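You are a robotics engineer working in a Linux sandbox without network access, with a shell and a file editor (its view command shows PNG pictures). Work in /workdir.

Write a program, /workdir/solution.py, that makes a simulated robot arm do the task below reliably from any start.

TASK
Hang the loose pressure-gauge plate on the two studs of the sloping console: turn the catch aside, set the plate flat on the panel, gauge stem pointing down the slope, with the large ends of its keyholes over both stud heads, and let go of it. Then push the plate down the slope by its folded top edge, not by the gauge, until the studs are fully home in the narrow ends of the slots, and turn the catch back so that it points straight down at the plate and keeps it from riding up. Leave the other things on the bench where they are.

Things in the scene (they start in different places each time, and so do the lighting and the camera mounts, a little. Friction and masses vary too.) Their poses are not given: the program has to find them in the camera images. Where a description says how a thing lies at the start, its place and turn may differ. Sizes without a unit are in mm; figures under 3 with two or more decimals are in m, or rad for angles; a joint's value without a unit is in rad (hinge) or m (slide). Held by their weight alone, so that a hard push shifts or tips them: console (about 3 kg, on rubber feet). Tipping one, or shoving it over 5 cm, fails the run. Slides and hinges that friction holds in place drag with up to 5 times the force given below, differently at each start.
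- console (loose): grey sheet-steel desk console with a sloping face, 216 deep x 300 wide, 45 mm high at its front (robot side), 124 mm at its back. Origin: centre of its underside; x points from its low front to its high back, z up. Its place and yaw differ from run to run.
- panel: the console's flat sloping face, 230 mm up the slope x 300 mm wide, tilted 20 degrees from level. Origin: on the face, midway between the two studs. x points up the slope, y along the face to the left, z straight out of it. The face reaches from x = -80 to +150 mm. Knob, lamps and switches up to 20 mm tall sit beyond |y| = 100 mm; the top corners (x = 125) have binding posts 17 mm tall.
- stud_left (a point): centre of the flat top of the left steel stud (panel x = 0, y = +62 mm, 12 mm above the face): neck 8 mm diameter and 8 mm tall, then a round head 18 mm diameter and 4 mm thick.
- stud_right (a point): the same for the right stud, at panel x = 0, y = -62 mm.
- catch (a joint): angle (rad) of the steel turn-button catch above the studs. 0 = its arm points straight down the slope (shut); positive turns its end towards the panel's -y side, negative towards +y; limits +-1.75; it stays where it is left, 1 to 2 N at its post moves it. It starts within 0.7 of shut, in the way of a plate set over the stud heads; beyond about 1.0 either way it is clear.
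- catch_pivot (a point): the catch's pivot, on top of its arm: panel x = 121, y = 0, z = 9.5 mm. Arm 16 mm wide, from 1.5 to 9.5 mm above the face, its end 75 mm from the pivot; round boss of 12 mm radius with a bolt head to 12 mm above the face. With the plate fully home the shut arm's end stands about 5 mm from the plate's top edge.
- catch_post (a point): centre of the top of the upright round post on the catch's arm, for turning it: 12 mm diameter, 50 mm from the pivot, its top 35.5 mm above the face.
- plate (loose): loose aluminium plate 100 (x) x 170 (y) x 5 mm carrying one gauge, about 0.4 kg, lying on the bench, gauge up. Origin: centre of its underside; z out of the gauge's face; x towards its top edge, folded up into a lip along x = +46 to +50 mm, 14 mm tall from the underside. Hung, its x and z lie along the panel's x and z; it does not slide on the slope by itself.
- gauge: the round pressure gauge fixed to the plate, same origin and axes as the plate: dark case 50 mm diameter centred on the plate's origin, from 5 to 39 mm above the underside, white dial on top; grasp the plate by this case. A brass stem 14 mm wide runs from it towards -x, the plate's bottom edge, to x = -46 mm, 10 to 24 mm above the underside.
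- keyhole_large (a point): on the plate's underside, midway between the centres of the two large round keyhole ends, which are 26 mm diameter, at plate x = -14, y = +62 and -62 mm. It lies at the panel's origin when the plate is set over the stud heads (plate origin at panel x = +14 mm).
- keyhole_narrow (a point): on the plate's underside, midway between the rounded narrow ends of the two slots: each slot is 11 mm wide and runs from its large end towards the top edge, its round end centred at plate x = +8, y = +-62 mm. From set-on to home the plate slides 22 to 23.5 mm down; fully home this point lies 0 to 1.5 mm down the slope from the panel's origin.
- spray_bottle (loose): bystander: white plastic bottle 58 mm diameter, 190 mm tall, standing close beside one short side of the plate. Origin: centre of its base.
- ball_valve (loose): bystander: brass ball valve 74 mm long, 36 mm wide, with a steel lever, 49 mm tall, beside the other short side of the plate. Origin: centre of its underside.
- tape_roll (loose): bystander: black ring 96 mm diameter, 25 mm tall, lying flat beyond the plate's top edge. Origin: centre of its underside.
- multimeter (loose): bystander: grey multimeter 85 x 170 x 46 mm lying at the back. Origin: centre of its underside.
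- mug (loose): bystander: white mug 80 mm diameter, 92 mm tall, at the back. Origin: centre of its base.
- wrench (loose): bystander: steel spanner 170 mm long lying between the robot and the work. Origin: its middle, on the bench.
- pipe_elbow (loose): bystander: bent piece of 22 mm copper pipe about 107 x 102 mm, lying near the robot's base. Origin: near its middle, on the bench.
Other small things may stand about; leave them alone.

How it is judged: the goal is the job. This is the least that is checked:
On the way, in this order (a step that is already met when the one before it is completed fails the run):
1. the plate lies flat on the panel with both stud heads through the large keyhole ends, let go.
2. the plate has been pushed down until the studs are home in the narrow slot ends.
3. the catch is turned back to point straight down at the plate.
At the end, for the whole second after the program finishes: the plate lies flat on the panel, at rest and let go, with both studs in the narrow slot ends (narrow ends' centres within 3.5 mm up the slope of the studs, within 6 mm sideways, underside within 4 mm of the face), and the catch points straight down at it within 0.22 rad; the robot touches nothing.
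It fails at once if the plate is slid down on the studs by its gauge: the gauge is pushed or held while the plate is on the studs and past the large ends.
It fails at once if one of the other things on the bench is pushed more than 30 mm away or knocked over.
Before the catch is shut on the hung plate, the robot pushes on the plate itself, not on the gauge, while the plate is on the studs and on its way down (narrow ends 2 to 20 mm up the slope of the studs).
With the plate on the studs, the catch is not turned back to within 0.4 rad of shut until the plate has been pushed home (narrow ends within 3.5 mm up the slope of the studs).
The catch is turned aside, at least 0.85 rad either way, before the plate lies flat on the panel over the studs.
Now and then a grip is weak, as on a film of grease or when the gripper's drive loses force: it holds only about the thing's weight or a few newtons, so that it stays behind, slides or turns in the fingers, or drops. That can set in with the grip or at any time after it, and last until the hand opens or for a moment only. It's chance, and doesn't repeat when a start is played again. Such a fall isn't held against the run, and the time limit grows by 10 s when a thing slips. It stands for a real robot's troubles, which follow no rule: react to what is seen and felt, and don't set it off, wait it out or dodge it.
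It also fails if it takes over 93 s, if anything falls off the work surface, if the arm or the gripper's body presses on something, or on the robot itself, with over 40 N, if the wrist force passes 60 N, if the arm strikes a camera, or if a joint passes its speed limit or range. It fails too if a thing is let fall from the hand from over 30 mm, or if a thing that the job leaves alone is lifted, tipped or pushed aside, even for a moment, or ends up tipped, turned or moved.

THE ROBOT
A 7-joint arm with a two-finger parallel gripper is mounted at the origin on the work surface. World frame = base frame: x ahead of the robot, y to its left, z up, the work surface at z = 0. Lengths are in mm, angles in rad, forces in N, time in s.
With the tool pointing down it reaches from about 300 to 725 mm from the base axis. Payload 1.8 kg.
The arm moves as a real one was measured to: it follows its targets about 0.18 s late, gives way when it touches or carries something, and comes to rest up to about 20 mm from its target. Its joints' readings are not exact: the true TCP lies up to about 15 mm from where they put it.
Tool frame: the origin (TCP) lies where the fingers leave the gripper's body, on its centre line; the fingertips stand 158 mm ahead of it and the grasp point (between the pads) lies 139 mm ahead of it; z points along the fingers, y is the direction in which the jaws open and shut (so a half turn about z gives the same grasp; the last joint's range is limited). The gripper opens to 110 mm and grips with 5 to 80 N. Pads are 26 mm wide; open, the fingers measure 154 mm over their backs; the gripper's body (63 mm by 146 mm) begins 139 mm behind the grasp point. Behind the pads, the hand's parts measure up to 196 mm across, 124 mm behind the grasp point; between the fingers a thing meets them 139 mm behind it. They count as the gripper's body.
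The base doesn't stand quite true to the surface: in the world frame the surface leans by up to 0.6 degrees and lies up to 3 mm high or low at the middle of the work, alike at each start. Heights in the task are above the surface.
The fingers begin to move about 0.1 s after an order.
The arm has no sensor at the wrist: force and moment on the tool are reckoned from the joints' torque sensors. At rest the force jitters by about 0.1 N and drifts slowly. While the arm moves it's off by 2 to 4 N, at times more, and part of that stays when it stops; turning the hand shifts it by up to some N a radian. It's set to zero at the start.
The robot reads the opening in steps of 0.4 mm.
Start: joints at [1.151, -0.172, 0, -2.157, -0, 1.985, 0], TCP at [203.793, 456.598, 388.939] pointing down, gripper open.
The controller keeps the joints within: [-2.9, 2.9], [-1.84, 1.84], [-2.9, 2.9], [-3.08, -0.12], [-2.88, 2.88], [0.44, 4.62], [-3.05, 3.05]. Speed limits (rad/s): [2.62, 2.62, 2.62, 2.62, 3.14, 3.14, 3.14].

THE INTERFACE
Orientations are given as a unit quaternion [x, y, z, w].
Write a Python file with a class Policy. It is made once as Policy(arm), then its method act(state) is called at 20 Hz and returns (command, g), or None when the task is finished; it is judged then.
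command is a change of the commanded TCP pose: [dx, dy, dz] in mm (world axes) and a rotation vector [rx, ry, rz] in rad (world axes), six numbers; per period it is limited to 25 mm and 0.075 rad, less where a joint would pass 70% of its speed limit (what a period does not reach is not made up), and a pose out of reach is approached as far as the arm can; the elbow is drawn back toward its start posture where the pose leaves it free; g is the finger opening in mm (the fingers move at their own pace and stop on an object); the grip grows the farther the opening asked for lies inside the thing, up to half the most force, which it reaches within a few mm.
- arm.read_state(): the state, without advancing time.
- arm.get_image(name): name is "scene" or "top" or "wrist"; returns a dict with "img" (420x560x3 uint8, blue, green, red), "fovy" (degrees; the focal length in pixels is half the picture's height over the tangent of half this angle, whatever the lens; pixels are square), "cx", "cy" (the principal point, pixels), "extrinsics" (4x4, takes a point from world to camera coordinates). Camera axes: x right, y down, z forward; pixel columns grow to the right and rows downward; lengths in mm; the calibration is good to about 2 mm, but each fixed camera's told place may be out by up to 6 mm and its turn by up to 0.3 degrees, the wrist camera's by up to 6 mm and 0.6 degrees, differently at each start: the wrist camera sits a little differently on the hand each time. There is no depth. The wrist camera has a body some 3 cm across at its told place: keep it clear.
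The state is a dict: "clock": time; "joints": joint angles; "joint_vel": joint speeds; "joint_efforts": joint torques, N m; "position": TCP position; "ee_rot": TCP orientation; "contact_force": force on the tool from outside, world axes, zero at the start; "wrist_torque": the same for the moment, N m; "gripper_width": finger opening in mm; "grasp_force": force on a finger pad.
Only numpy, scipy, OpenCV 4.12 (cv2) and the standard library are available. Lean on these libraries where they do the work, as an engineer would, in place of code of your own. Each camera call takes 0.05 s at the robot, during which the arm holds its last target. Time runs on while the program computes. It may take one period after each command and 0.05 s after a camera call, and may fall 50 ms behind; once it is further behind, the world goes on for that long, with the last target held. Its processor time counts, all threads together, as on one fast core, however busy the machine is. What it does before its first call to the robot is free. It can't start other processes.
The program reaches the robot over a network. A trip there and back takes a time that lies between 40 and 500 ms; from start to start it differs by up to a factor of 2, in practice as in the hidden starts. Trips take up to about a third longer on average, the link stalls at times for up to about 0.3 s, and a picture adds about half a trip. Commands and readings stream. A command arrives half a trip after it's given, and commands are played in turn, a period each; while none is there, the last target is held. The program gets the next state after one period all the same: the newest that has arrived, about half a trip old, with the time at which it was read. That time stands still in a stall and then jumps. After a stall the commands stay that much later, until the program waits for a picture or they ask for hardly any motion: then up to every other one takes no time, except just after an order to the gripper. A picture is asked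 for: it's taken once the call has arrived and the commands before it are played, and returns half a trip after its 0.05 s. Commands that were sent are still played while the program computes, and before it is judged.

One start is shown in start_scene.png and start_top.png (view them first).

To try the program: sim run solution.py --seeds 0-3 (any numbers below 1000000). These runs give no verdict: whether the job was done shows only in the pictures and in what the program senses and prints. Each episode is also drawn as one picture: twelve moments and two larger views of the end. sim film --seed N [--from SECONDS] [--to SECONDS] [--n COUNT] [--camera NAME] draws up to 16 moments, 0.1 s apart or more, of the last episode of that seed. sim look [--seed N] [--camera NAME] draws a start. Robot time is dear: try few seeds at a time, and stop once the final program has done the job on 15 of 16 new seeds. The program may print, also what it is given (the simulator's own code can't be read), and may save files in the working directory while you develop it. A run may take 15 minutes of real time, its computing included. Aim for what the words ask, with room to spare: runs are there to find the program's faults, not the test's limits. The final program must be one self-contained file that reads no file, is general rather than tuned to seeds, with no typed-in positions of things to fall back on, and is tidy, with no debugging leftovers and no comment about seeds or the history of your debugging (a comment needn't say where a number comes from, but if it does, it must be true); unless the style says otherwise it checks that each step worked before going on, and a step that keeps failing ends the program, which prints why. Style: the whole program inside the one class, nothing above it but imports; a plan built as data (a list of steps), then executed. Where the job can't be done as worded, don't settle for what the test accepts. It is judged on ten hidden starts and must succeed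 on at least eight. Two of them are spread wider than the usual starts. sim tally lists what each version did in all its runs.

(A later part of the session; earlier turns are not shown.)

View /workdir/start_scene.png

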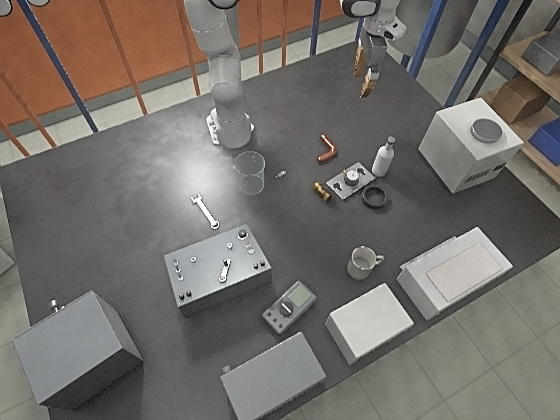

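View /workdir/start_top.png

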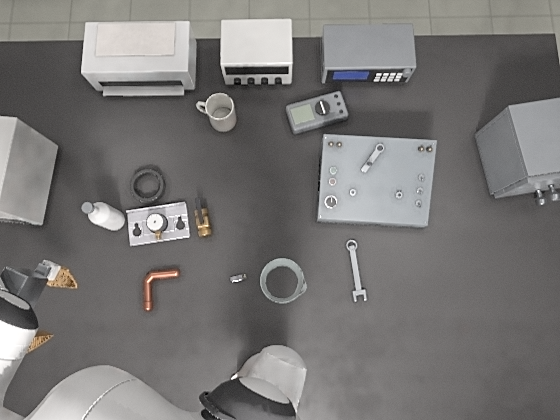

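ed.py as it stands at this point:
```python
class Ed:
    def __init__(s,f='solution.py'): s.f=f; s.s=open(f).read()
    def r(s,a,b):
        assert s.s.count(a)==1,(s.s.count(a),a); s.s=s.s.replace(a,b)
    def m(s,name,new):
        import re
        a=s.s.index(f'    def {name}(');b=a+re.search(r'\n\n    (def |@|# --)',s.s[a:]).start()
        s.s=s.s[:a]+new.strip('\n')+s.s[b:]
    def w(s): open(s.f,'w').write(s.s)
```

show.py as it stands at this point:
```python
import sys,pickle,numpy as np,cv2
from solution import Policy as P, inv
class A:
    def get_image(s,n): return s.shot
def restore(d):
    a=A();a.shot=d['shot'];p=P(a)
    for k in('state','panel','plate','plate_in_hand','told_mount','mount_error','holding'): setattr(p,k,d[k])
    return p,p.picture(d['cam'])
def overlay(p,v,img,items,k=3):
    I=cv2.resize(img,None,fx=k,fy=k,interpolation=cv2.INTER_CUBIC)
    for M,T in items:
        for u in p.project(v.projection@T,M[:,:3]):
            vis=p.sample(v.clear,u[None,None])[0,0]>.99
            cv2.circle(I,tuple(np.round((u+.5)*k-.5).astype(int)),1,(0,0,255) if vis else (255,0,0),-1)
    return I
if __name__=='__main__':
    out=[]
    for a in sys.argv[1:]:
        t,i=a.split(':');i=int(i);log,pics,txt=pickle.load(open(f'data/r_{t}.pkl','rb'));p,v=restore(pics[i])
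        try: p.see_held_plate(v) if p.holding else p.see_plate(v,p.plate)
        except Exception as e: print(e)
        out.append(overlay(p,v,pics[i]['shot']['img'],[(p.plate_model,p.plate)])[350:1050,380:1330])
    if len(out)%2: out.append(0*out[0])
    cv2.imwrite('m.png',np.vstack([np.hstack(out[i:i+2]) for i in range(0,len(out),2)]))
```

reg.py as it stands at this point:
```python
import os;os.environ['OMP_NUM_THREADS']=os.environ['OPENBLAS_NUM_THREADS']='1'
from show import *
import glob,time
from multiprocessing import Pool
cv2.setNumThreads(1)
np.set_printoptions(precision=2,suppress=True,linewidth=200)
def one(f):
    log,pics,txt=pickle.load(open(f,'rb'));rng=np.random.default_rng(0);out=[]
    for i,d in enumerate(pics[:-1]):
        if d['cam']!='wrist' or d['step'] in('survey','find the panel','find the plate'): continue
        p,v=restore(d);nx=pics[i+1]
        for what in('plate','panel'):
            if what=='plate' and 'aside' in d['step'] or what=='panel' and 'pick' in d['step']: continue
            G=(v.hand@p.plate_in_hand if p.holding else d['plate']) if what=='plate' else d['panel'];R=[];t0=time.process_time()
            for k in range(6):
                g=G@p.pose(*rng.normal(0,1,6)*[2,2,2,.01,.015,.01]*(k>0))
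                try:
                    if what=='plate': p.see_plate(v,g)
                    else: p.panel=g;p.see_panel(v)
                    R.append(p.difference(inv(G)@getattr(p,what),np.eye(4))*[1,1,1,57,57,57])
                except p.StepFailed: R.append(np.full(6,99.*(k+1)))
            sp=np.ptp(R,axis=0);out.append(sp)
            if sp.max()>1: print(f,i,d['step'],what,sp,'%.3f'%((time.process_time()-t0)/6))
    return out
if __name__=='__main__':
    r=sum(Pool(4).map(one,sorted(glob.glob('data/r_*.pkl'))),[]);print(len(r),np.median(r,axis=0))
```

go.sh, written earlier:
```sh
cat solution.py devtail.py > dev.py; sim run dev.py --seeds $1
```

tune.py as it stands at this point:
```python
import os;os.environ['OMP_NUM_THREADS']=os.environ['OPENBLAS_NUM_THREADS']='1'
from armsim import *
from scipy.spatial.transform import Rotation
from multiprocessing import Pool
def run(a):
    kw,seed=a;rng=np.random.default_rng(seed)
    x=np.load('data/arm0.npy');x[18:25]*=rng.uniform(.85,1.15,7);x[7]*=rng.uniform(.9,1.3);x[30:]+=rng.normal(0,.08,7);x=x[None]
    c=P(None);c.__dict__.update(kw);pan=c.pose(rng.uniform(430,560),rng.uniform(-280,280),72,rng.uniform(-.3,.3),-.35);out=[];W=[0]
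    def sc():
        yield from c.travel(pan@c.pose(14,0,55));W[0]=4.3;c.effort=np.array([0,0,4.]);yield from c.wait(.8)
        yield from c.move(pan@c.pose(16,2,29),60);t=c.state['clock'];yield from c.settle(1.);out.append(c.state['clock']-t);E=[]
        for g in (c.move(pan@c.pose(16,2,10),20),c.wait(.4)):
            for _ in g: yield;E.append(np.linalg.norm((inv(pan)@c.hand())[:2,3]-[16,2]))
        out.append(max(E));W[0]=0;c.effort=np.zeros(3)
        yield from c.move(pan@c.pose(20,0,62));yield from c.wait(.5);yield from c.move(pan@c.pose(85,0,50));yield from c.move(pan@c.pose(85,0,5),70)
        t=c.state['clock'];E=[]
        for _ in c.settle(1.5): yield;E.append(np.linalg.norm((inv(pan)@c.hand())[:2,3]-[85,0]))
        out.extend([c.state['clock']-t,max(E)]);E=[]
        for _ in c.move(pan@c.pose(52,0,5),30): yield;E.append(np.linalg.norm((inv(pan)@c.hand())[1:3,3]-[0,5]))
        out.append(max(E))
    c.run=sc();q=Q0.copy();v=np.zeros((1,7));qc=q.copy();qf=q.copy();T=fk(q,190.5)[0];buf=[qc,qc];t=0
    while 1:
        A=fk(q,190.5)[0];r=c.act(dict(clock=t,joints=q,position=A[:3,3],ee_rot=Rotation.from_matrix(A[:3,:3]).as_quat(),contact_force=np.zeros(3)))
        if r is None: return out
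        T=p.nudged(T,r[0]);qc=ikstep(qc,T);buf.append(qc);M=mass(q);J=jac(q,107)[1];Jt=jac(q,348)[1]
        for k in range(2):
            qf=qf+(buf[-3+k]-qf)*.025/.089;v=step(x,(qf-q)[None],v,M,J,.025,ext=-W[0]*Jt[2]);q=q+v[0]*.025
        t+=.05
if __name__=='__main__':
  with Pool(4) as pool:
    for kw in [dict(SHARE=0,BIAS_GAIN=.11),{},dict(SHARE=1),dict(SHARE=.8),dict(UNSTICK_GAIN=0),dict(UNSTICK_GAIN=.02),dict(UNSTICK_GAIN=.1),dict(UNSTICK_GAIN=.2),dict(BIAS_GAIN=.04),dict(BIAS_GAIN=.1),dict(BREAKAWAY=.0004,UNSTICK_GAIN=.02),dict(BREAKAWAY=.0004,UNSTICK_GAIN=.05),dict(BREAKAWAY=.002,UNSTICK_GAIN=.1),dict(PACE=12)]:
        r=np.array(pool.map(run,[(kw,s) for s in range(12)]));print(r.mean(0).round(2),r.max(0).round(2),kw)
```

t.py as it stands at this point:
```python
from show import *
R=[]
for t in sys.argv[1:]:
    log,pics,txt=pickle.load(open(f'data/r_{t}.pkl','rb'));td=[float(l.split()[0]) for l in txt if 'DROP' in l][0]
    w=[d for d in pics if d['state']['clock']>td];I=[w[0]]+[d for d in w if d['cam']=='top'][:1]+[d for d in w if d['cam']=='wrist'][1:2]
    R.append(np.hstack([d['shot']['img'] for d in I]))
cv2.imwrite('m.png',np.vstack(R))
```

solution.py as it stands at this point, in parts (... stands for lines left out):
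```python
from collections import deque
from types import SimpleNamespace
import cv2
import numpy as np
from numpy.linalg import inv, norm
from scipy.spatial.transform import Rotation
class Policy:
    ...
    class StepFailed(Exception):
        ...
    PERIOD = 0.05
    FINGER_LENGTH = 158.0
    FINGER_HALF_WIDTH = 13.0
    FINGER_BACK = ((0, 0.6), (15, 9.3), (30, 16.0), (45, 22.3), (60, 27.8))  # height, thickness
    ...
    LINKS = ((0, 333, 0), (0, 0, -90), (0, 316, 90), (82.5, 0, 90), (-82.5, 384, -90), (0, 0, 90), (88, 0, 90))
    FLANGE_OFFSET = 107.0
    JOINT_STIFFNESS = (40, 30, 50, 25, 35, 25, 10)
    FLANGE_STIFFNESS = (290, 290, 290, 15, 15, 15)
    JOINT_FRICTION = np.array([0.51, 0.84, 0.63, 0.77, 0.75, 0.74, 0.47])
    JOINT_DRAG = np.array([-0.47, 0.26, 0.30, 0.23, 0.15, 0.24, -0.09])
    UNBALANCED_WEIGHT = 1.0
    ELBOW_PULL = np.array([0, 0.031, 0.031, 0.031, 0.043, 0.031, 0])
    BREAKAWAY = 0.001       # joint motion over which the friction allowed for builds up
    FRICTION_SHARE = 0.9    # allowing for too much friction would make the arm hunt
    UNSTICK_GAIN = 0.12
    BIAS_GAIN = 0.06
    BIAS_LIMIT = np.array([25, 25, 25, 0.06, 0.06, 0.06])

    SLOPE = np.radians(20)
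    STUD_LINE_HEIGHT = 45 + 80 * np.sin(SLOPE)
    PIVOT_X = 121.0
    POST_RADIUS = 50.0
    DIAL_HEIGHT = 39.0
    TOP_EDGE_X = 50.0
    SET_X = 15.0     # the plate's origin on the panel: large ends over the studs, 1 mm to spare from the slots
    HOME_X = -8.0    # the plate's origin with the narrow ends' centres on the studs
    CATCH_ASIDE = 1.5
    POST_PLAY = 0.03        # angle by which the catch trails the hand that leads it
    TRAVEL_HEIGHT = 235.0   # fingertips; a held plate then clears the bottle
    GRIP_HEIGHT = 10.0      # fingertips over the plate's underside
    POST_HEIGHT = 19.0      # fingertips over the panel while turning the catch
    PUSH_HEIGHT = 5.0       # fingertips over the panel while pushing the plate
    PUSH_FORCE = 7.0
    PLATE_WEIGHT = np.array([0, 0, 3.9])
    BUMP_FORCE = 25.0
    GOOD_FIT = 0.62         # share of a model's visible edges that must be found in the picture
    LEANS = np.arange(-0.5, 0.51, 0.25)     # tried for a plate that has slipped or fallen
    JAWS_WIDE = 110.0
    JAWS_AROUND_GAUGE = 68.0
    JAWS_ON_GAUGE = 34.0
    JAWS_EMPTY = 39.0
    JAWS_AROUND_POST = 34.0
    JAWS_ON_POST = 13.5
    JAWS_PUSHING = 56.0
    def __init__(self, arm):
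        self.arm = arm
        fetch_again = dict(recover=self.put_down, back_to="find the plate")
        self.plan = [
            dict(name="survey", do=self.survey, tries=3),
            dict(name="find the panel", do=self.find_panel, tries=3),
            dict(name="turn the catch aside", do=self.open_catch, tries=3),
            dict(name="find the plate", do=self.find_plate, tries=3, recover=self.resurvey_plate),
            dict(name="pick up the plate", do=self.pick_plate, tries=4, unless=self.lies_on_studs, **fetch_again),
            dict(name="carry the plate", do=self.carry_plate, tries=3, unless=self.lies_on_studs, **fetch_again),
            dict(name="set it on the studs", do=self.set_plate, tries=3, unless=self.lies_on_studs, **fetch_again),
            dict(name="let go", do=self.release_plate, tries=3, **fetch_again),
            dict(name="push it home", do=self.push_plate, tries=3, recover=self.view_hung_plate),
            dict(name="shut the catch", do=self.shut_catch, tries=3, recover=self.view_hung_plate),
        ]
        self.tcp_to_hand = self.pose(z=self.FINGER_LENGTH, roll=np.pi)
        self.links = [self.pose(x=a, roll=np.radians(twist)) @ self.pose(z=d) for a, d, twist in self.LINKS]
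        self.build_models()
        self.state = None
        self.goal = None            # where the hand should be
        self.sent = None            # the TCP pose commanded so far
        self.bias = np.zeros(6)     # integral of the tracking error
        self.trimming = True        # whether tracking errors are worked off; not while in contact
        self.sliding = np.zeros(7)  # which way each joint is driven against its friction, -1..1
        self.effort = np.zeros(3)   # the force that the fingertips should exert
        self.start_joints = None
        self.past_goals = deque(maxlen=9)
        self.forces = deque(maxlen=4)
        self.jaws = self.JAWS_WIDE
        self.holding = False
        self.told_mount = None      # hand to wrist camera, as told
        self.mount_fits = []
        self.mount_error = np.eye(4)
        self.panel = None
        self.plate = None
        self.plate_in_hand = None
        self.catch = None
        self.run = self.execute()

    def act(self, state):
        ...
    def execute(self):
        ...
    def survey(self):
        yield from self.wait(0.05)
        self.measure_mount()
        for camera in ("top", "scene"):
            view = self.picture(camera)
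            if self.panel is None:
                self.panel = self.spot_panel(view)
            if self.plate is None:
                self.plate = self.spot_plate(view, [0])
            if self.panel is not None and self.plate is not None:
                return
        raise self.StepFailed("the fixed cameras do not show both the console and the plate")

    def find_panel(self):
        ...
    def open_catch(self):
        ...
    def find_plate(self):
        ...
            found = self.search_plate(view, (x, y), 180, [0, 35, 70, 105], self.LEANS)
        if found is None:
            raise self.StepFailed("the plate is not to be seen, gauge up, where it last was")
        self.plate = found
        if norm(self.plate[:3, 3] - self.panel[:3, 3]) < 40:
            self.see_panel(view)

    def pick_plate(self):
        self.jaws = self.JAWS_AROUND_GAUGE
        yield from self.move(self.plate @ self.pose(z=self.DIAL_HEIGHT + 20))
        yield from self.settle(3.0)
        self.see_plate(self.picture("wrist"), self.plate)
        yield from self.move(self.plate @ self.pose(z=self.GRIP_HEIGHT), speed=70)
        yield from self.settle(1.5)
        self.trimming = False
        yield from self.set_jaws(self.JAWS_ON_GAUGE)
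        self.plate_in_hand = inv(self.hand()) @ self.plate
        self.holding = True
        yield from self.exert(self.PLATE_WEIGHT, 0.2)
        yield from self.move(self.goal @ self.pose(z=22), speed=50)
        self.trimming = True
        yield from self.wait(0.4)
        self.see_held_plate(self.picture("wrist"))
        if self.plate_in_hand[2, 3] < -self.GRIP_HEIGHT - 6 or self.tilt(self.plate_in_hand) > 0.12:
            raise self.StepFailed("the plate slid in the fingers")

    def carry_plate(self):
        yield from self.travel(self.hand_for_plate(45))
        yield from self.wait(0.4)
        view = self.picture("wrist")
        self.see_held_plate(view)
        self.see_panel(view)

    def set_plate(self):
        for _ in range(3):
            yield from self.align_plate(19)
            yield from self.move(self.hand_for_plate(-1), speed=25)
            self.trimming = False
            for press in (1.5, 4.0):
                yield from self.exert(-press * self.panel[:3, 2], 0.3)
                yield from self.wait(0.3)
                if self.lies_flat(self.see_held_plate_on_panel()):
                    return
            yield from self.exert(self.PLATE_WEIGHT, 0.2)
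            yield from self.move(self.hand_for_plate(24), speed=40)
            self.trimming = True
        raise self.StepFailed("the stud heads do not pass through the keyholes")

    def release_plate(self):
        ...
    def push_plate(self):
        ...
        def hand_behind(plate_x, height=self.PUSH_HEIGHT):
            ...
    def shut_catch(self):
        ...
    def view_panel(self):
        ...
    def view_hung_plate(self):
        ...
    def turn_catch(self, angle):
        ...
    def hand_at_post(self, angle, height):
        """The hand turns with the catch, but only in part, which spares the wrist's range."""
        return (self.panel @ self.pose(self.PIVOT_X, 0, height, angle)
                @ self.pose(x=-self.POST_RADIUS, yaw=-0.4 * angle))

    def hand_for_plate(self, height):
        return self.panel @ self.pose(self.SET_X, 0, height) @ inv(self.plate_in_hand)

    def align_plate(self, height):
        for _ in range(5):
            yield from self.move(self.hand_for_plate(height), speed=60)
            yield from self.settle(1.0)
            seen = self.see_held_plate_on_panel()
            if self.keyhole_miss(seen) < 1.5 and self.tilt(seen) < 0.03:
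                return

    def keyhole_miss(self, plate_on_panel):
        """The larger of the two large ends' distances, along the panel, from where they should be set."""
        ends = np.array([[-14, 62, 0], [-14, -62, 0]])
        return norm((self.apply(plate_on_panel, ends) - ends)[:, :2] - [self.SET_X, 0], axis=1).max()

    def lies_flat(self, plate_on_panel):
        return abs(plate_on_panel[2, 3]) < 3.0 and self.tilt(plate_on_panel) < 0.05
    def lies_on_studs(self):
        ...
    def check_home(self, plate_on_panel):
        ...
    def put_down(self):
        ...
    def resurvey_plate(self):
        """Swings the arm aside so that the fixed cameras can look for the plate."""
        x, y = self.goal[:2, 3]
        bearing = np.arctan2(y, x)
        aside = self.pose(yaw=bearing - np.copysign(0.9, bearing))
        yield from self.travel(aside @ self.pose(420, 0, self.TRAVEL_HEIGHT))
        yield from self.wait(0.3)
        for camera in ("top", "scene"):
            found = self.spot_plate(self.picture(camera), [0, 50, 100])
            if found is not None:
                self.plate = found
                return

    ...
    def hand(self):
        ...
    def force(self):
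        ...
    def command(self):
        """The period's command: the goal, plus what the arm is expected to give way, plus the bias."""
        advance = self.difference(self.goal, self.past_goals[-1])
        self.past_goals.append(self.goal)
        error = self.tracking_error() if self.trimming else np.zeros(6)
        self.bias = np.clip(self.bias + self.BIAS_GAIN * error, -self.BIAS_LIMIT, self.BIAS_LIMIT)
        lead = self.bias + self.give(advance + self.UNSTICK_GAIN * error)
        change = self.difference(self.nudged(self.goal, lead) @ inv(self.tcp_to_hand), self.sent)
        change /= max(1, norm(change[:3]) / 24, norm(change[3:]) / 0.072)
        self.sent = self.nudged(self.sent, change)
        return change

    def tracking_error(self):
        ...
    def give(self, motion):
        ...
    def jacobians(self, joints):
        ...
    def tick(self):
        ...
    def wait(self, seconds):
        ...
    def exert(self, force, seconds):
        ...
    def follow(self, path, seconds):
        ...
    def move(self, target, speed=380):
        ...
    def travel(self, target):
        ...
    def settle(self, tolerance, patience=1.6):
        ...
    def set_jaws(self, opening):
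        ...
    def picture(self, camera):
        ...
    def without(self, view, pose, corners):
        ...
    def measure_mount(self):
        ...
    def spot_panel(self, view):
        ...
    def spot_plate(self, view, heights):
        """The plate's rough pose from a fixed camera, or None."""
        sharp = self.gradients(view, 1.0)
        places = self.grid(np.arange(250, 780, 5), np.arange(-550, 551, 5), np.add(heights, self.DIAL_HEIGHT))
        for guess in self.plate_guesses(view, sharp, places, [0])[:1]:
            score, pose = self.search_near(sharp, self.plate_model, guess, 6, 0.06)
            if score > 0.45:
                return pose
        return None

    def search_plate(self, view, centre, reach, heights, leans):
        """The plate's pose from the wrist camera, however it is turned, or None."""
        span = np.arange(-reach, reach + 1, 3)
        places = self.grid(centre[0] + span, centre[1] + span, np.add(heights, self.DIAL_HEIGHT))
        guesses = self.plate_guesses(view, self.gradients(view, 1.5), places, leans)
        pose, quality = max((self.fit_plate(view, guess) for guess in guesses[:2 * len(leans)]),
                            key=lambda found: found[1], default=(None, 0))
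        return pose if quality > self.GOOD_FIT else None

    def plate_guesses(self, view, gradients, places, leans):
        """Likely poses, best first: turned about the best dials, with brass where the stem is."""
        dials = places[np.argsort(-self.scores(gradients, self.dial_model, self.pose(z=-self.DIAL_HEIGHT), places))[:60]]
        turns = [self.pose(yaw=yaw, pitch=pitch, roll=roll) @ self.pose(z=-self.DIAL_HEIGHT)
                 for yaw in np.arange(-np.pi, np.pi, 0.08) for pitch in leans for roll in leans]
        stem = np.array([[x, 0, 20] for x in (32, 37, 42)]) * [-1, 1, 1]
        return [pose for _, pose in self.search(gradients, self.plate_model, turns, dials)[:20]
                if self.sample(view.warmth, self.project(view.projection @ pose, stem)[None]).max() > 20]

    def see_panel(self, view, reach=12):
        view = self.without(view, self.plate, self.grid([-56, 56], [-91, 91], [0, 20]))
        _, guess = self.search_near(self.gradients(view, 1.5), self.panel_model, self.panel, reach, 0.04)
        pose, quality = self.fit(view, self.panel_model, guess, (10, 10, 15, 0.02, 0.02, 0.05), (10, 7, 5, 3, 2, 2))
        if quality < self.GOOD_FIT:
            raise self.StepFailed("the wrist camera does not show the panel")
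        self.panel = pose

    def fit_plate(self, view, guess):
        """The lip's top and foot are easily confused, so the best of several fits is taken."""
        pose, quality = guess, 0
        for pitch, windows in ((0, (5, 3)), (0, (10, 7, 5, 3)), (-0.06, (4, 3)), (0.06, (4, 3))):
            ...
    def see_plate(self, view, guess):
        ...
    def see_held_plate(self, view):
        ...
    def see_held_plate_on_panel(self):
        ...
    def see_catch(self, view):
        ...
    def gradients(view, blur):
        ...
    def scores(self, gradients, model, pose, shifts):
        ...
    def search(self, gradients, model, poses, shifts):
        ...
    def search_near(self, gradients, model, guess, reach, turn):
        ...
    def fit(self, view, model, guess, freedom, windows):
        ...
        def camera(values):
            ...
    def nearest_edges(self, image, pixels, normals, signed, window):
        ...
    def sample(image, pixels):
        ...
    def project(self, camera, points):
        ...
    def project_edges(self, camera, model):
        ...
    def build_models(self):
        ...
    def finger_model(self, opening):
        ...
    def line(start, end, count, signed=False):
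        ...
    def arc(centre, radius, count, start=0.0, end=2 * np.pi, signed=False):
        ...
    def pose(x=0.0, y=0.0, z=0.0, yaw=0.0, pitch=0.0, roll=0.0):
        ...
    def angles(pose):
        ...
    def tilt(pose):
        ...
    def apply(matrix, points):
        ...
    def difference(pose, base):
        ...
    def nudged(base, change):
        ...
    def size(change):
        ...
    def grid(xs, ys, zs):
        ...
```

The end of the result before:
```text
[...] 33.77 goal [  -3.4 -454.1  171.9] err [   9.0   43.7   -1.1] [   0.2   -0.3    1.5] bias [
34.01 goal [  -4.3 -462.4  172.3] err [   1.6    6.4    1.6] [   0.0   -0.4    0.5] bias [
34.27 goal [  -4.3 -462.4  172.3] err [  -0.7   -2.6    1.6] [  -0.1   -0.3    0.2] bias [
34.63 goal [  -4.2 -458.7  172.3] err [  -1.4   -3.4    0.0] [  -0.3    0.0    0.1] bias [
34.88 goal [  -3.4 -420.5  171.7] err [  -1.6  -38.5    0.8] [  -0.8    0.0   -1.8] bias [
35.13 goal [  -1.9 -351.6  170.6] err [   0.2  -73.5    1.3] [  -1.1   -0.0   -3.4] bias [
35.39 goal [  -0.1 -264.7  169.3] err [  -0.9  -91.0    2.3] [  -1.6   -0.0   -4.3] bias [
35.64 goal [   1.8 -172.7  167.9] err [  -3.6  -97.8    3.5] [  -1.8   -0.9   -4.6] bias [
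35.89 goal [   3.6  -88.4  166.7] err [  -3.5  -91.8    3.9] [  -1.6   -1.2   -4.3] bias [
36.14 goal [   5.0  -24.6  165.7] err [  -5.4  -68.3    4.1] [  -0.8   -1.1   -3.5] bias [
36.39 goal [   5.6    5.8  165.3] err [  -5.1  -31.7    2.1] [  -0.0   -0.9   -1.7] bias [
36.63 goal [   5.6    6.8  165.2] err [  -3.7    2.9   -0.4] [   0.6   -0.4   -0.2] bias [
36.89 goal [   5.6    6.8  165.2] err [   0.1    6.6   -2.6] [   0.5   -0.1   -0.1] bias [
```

```bash
cd /workdir; python3 - <<'E'
from ed import Ed
e=Ed()
e.r("lead = self.bias + self.give(","lead = self.bias + self.ERROR_GAIN * error + self.give(")
e.r("    BIAS_GAIN = 0.06\n","    ERROR_GAIN = 0.0\n    BIAS_GAIN = 0.06\n")
e.w()
s=open('tune.py').read()
a=s.index("        yield from c.travel(pan");b=s.index("    c.run=sc()")
s=s[:a]+'''        W[0]=rng.uniform(3.3,4.7);c.effort=np.array([0,0,3.9]);yield from c.travel(pan@c.pose(14,0,55));yield from c.wait(.6)
        yield from c.move(pan@c.pose(16,1,29),kw.get('v1',60));yield from c.settle(kw.get('tol',1.));yield from c.wait(.1);E=[]
        for g in (c.move(pan@c.pose(16,1,9),kw.get('v2',25)),c.wait(.4)):
            for _ in g:
                yield;h=(inv(pan)@c.hand())[:3,3]
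                if h[2]<23:E.append(np.linalg.norm(h[:2]-[16,1]))
            c.trimming=False
        out.extend([max(E),E[-1],c.state['clock']])
'''+s[b:]
s=s.replace("uniform(.85,1.15,7)","uniform(.75,1.3,7)").replace("normal(0,.08,7)","normal(0,.15,7)").replace("buf=[qc,qc]","buf=[qc]*5;dl=seed%3").replace("buf[-3+k]","buf[-3+k-dl]")
a=s.index("    for kw in [");b=s.index("        r=np.array(pool")
s=s[:a]+'''    B=dict(v1=25,tol=2,v2=14)
    for kw in [{},dict(v2=14),B,dict(B,tol=3),dict(B,ERROR_GAIN=.3),dict(B,ERROR_GAIN=.6),dict(B,ERROR_GAIN=.4,BIAS_GAIN=.1),dict(B,ERROR_GAIN=.6,BIAS_GAIN=.13),dict(B,BIAS_GAIN=.1),dict(B,ERROR_GAIN=.4,BIAS_GAIN=.1,v2=25)]:
'''+s[b:]
open('tune2.py','w').write(s.replace('range(12)','range(24)'))
E
python3 tune2.py
```

```text
[0.98 0.5  7.3 ] [2.63 1.42 8.55] {}
[0.9  0.26 8.25] [2.59 1.67 9.5 ] {'v2': 14}
[0.65 0.28 8.44] [2.82 2.44 9.3 ] {'v1': 25, 'tol': 2, 'v2': 14}
[0.65 0.28 8.44] [2.82 2.44 9.3 ] {'v1': 25, 'tol': 3, 'v2': 14}
[0.68 0.26 8.44] [2.67 1.77 9.3 ] {'v1': 25, 'tol': 2, 'v2': 14, 'ERROR_GAIN': 0.3}
[0.77 0.3  8.44] [2.33 1.68 9.3 ] {'v1': 25, 'tol': 2, 'v2': 14, 'ERROR_GAIN': 0.6}
[0.67 0.22 8.44] [2.62 1.15 9.3 ] {'v1': 25, 'tol': 2, 'v2': 14, 'ERROR_GAIN': 0.4, 'BIAS_GAIN': 0.1}
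[0.89 0.29 8.44] [2.74 1.55 9.3 ] {'v1': 25, 'tol': 2, 'v2': 14, 'ERROR_GAIN': 0.6, 'BIAS_GAIN': 0.13}
[0.84 0.37 8.44] [3.09 2.77 9.3 ] {'v1': 25, 'tol': 2, 'v2': 14, 'BIAS_GAIN': 0.1}
[0.83 0.48 7.49] [2.46 2.25 8.35] {'v1': 25, 'tol': 2, 'v2': 25, 'ERROR_GAIN': 0.4, 'BIAS_GAIN': 0.1}
```

```bash
cd /workdir; python3 - <<'E'
from ed import Ed
e=Ed()
e.r("ERROR_GAIN = 0.0\n    BIAS_GAIN = 0.06","ERROR_GAIN = 0.3\n    BIAS_GAIN = 0.07")
e.m('pick_plate','''
    def pick_plate(self):
        """Grips the gauge's case and lifts in two stages; a plate that is slipping goes back where it lay."""
        self.jaws = self.JAWS_AROUND_GAUGE
        yield from self.travel(self.plate @ self.pose(z=self.DIAL_HEIGHT + 20))
        yield from self.settle(3.0)
        self.see_plate(self.picture("wrist"), self.plate)
        resting = self.plate
        yield from self.move(resting @ self.pose(z=self.GRIP_HEIGHT), speed=70)
        yield from self.settle(1.5)
        self.trimming = False
        yield from self.set_jaws(self.JAWS_ON_GAUGE)
        self.plate_in_hand = inv(self.hand()) @ resting
        self.holding = True
        yield from self.exert(self.PLATE_WEIGHT, 0.2)
        just_clear = self.goal @ self.pose(z=22)
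        for stage, speed in ((just_clear, 50), (self.overhead(just_clear), 300)):
            yield from self.move(stage, speed)
            self.trimming = True
            yield from self.wait(0.35)
            self.see_held_plate(self.picture("wrist"))
            if not self.grip_is_firm():
                yield from self.move(resting @ self.pose(z=3) @ inv(self.plate_in_hand), speed=200)
                raise self.StepFailed("the plate is slipping in the fingers")
''')
e.r('''    def align_plate(''','''    def grip_is_firm(self):
        return (self.state["grasp_force"] > 20 and self.tilt(self.plate_in_hand) < 0.12
                and self.plate_in_hand[2, 3] > -self.GRIP_HEIGHT - 6)

    def align_plate(''')
e.m('align_plate','''
    def align_plate(self, height):
        for _ in range(5):
            yield from self.move(self.hand_for_plate(height), speed=25)
            yield from self.settle(1.6)
            seen = self.see_held_plate_on_panel()
            if self.keyhole_miss(seen) < 2.0 and self.tilt(seen) < 0.03:
                return
        raise self.StepFailed("the keyholes do not come to rest over the studs")
''')
e.r("self.hand_for_plate(-1), speed=25","self.hand_for_plate(-1), speed=14")
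e.m('travel','''
    def overhead(self, pose):
        return self.pose(z=max(0, self.TRAVEL_HEIGHT - pose[2, 3])) @ pose

    def travel(self, target):
        """Moves up, across above everything on the bench, and down."""
        for waypoint in (self.overhead(self.goal), self.overhead(target), target):
            yield from self.move(waypoint)
''')
e.m('plate_guesses','''
    def plate_guesses(self, view, gradients, places, leans):
        """Likely poses, best first: turned about the best dials, preferably with brass where the stem is."""
        from_dial = self.pose(z=-self.DIAL_HEIGHT)
        dials = places[np.argsort(-self.scores(gradients, self.dial_model, from_dial, places))[:60]]
        turns = [self.pose(yaw=yaw, pitch=pitch, roll=roll) @ from_dial
                 for yaw in np.arange(-np.pi, np.pi, 0.08) for pitch in leans for roll in leans]
        stem = self.grid([-42, -37, -32], [0], [20])

        def merit(found):
            warmth = self.sample(view.warmth, self.project(view.projection @ found[1], stem)[None])
            return found[0] + 0.1 * (warmth.max() > 20)

        best = self.search(gradients, self.plate_model, turns, dials)[:30]
        return [pose for _, pose in sorted(best, key=merit, reverse=True)]
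''')
e.m('spot_plate','''
    def spot_plate(self, view, heights, leans):
        """The plate's rough pose from a fixed camera, or None."""
        sharp = self.gradients(view, 1.0)
        places = self.grid(np.arange(250, 780, 5), np.arange(-550, 551, 5), np.add(heights, self.DIAL_HEIGHT))
        guess = self.plate_guesses(view, sharp, places, leans)[0]
        score, pose = self.search_near(sharp, self.plate_model, guess, 6, 0.06)
        return pose if score > 0.48 else None
''')
e.r("self.spot_plate(view, [0])","self.spot_plate(view, [0], [0])");e.r("[0, 50, 100])","[0, 50, 100], self.LEANS)")
e.r("key=lambda found: found[1], default=(None, 0))","key=lambda found: found[1])")
e.w()
E
cat > t.py <<'E'
from show import *
import glob,time
np.set_printoptions(precision=2,suppress=True,linewidth=200)
class Q(P):
    def search_near(s,*a):
        r=super().search_near(*a);s.sc=round(float(r[0]),2);return r
for f in sorted(glob.glob('data/start_*')):
    d=pickle.load(open(f,'rb'));a=A();p=Q(a);p.state=d['state'];R=[];o=[]
    for c in('top','scene'):
        a.shot=d[c];T=p.spot_plate(p.picture(c),[0],[0]);R.append(np.r_[T[:2,3],np.degrees(p.angles(T)[0])] if T is not None else np.full(3,999));o.append(p.sc)
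    if abs(R[1]-R[0]).max()>16 or o[0]<.7: print(f,o,R)
for t,ii in((219594128,(9,10,11)),(219493259,(9,10,11)),(219551108,(11,12,13))):
    pics=pickle.load(open(f'data/r_{t}.pkl','rb'))[1]
    for i in ii:
        p,v=restore(pics[i]);T=p.search_plate(v,p.plate[:2,3],180,[0,35,70,105],p.LEANS) if pics[i]['cam']=='wrist' else p.spot_plate(v,[0,50,100],p.LEANS)
        print(t,i,pics[i]['cam'],None if T is None else np.r_[T[:3,3],np.degrees(p.angles(T))])
E
python3 t.py; python3 reg.py; cat solution.py devtail.py | sed 's/^DROP=None/DROP=None/; s/self.state\["grasp_force"\] > 20 and/(self.goal[2,3]<200 or self.state["clock"]>32) and/' > droptest.py; sim run droptest.py --seeds 24; sh go.sh 25-27
```

```text
data/start_74294710.pkl [0.78, 0.46] [array([576.84, 317.37, -39.05]), array([999, 999, 999])]
data/start_76654143.pkl [0.71, 0.38] [array([537.79,  76.11,  23.97]), array([999, 999, 999])]
data/start_78522094.pkl [0.79, 0.54] [array([459.59, 232.92, -55.1 ]), array([437.49, 219.59, -53.95])]
data/start_80853119.pkl [0.74, 0.41] [array([ 498.69, -215.73,  -61.97]), array([999, 999, 999])]
data/start_82940294.pkl [0.74, 0.41] [array([ 467.89, -304.75,  -52.8 ]), array([999, 999, 999])]
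data/start_88258113.pkl [0.72, 0.38] [array([ 381.49, -300.15,   -5.82]), array([999, 999, 999])]
219594128 9 wrist [508.97 300.25  74.68 169.08  38.25  -1.68]
219594128 10 top [507.37 308.34  54.06  -9.1  -28.64  -0.63]
219594128 11 wrist [511.14 299.7   79.31  -9.24 -32.02  -0.49]
219493259 9 wrist None
219493259 10 top None
219493259 11 scene [525.94 253.96   3.34   5.36   1.1  -28.63]
219551108 11 wrist None
219551108 12 top [442.55 361.1   12.21 142.    28.09  29.19]
219551108 13 scene None
281 [0.02 0.04 0.03 0.05 0.04 0.01]
seed 24: ran (70.5 s, 0.08 s of it while the program computed)
  peaks (forces smoothed over 0.04 s; joint_speed as a share of its limit): {'wrist_N': 9.77, 'joint_speed': 0.54}
  printed:
    tag 220250182
    t= 28.625
    'pick up the plate' failed, trying again: the plate is slipping in the fingers
    let go [14.07  0.12 -0.17 -0.15  1.67  0.09] catch -1.452
    push it home [-9.53  0.79 -0.52 -0.05  1.42  0.29] catch -1.452
    shut the catch [-9.64  0.94 -0.42 -0.08  1.52  0.2 ] catch -0.012
    Done: the plate is home on the studs and the catch is shut.
seed 24 drawn, picture: /workdir/pics/film_57_24.png
1 run
seed 25: ran (54.53 s, 0.17 s of it while the program computed)
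  peaks (forces smoothed over 0.04 s; joint_speed as a share of its limit): {'wrist_N': 9.9, 'joint_speed': 0.48}
  printed:
    tag 220406132
    let go [15.26  0.25 -0.53 -0.16  0.22  0.67] catch 1.536
    push it home [-9.18  0.95 -0.35 -0.31 -0.05  0.88] catch 1.536
    shut the catch [-9.14  0.86 -0.35 -0.3  -0.02  0.96] catch -0.012
    Done: the plate is home on the studs and the catch is shut.
seed 26: ran (66.52 s, 0.05 s of it while the program computed)
  peaks (forces smoothed over 0.04 s; joint_speed as a share of its limit): {'wrist_N': 9.2, 'joint_speed': 0.35}
  printed:
    tag 220406127
    t= 23.6
    'pick up the plate' failed, trying again: the plate is slipping in the fingers
    let go [15.3  -0.23 -0.59 -0.18  1.06  0.24] catch -1.464
    push it home [-10.12   0.23  -1.02  -0.25   1.14   0.38] catch -1.464
    shut the catch [-9.83  0.19 -0.4  -0.28  1.37  0.55] catch -0.024
    Done: the plate is home on the studs and the catch is shut.
seed 27: ran (60.16 s, 0.06 s of it while the program computed)
  peaks (forces smoothed over 0.04 s; joint_speed as a share of its limit): {'wrist_N': 8.33, 'joint_speed': 0.44}
  printed:
    tag 220405817
    let go [14.93 -0.35 -0.95  0.18  0.92 -0.15] catch -1.464
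    push it home [-10.01   0.2   -0.76  -0.     1.27  -0.4 ] catch -1.464
    shut the catch [-9.97  0.17 -0.88  0.03  0.89 -0.29] catch -0.012
    Done: the plate is home on the studs and the catch is shut.
seed 25 drawn, picture: /workdir/pics/film_60_25.png
seed 26 drawn, picture: /workdir/pics/film_60_26.png
seed 27 drawn, picture: /workdir/pics/film_60_27.png
3 run
```

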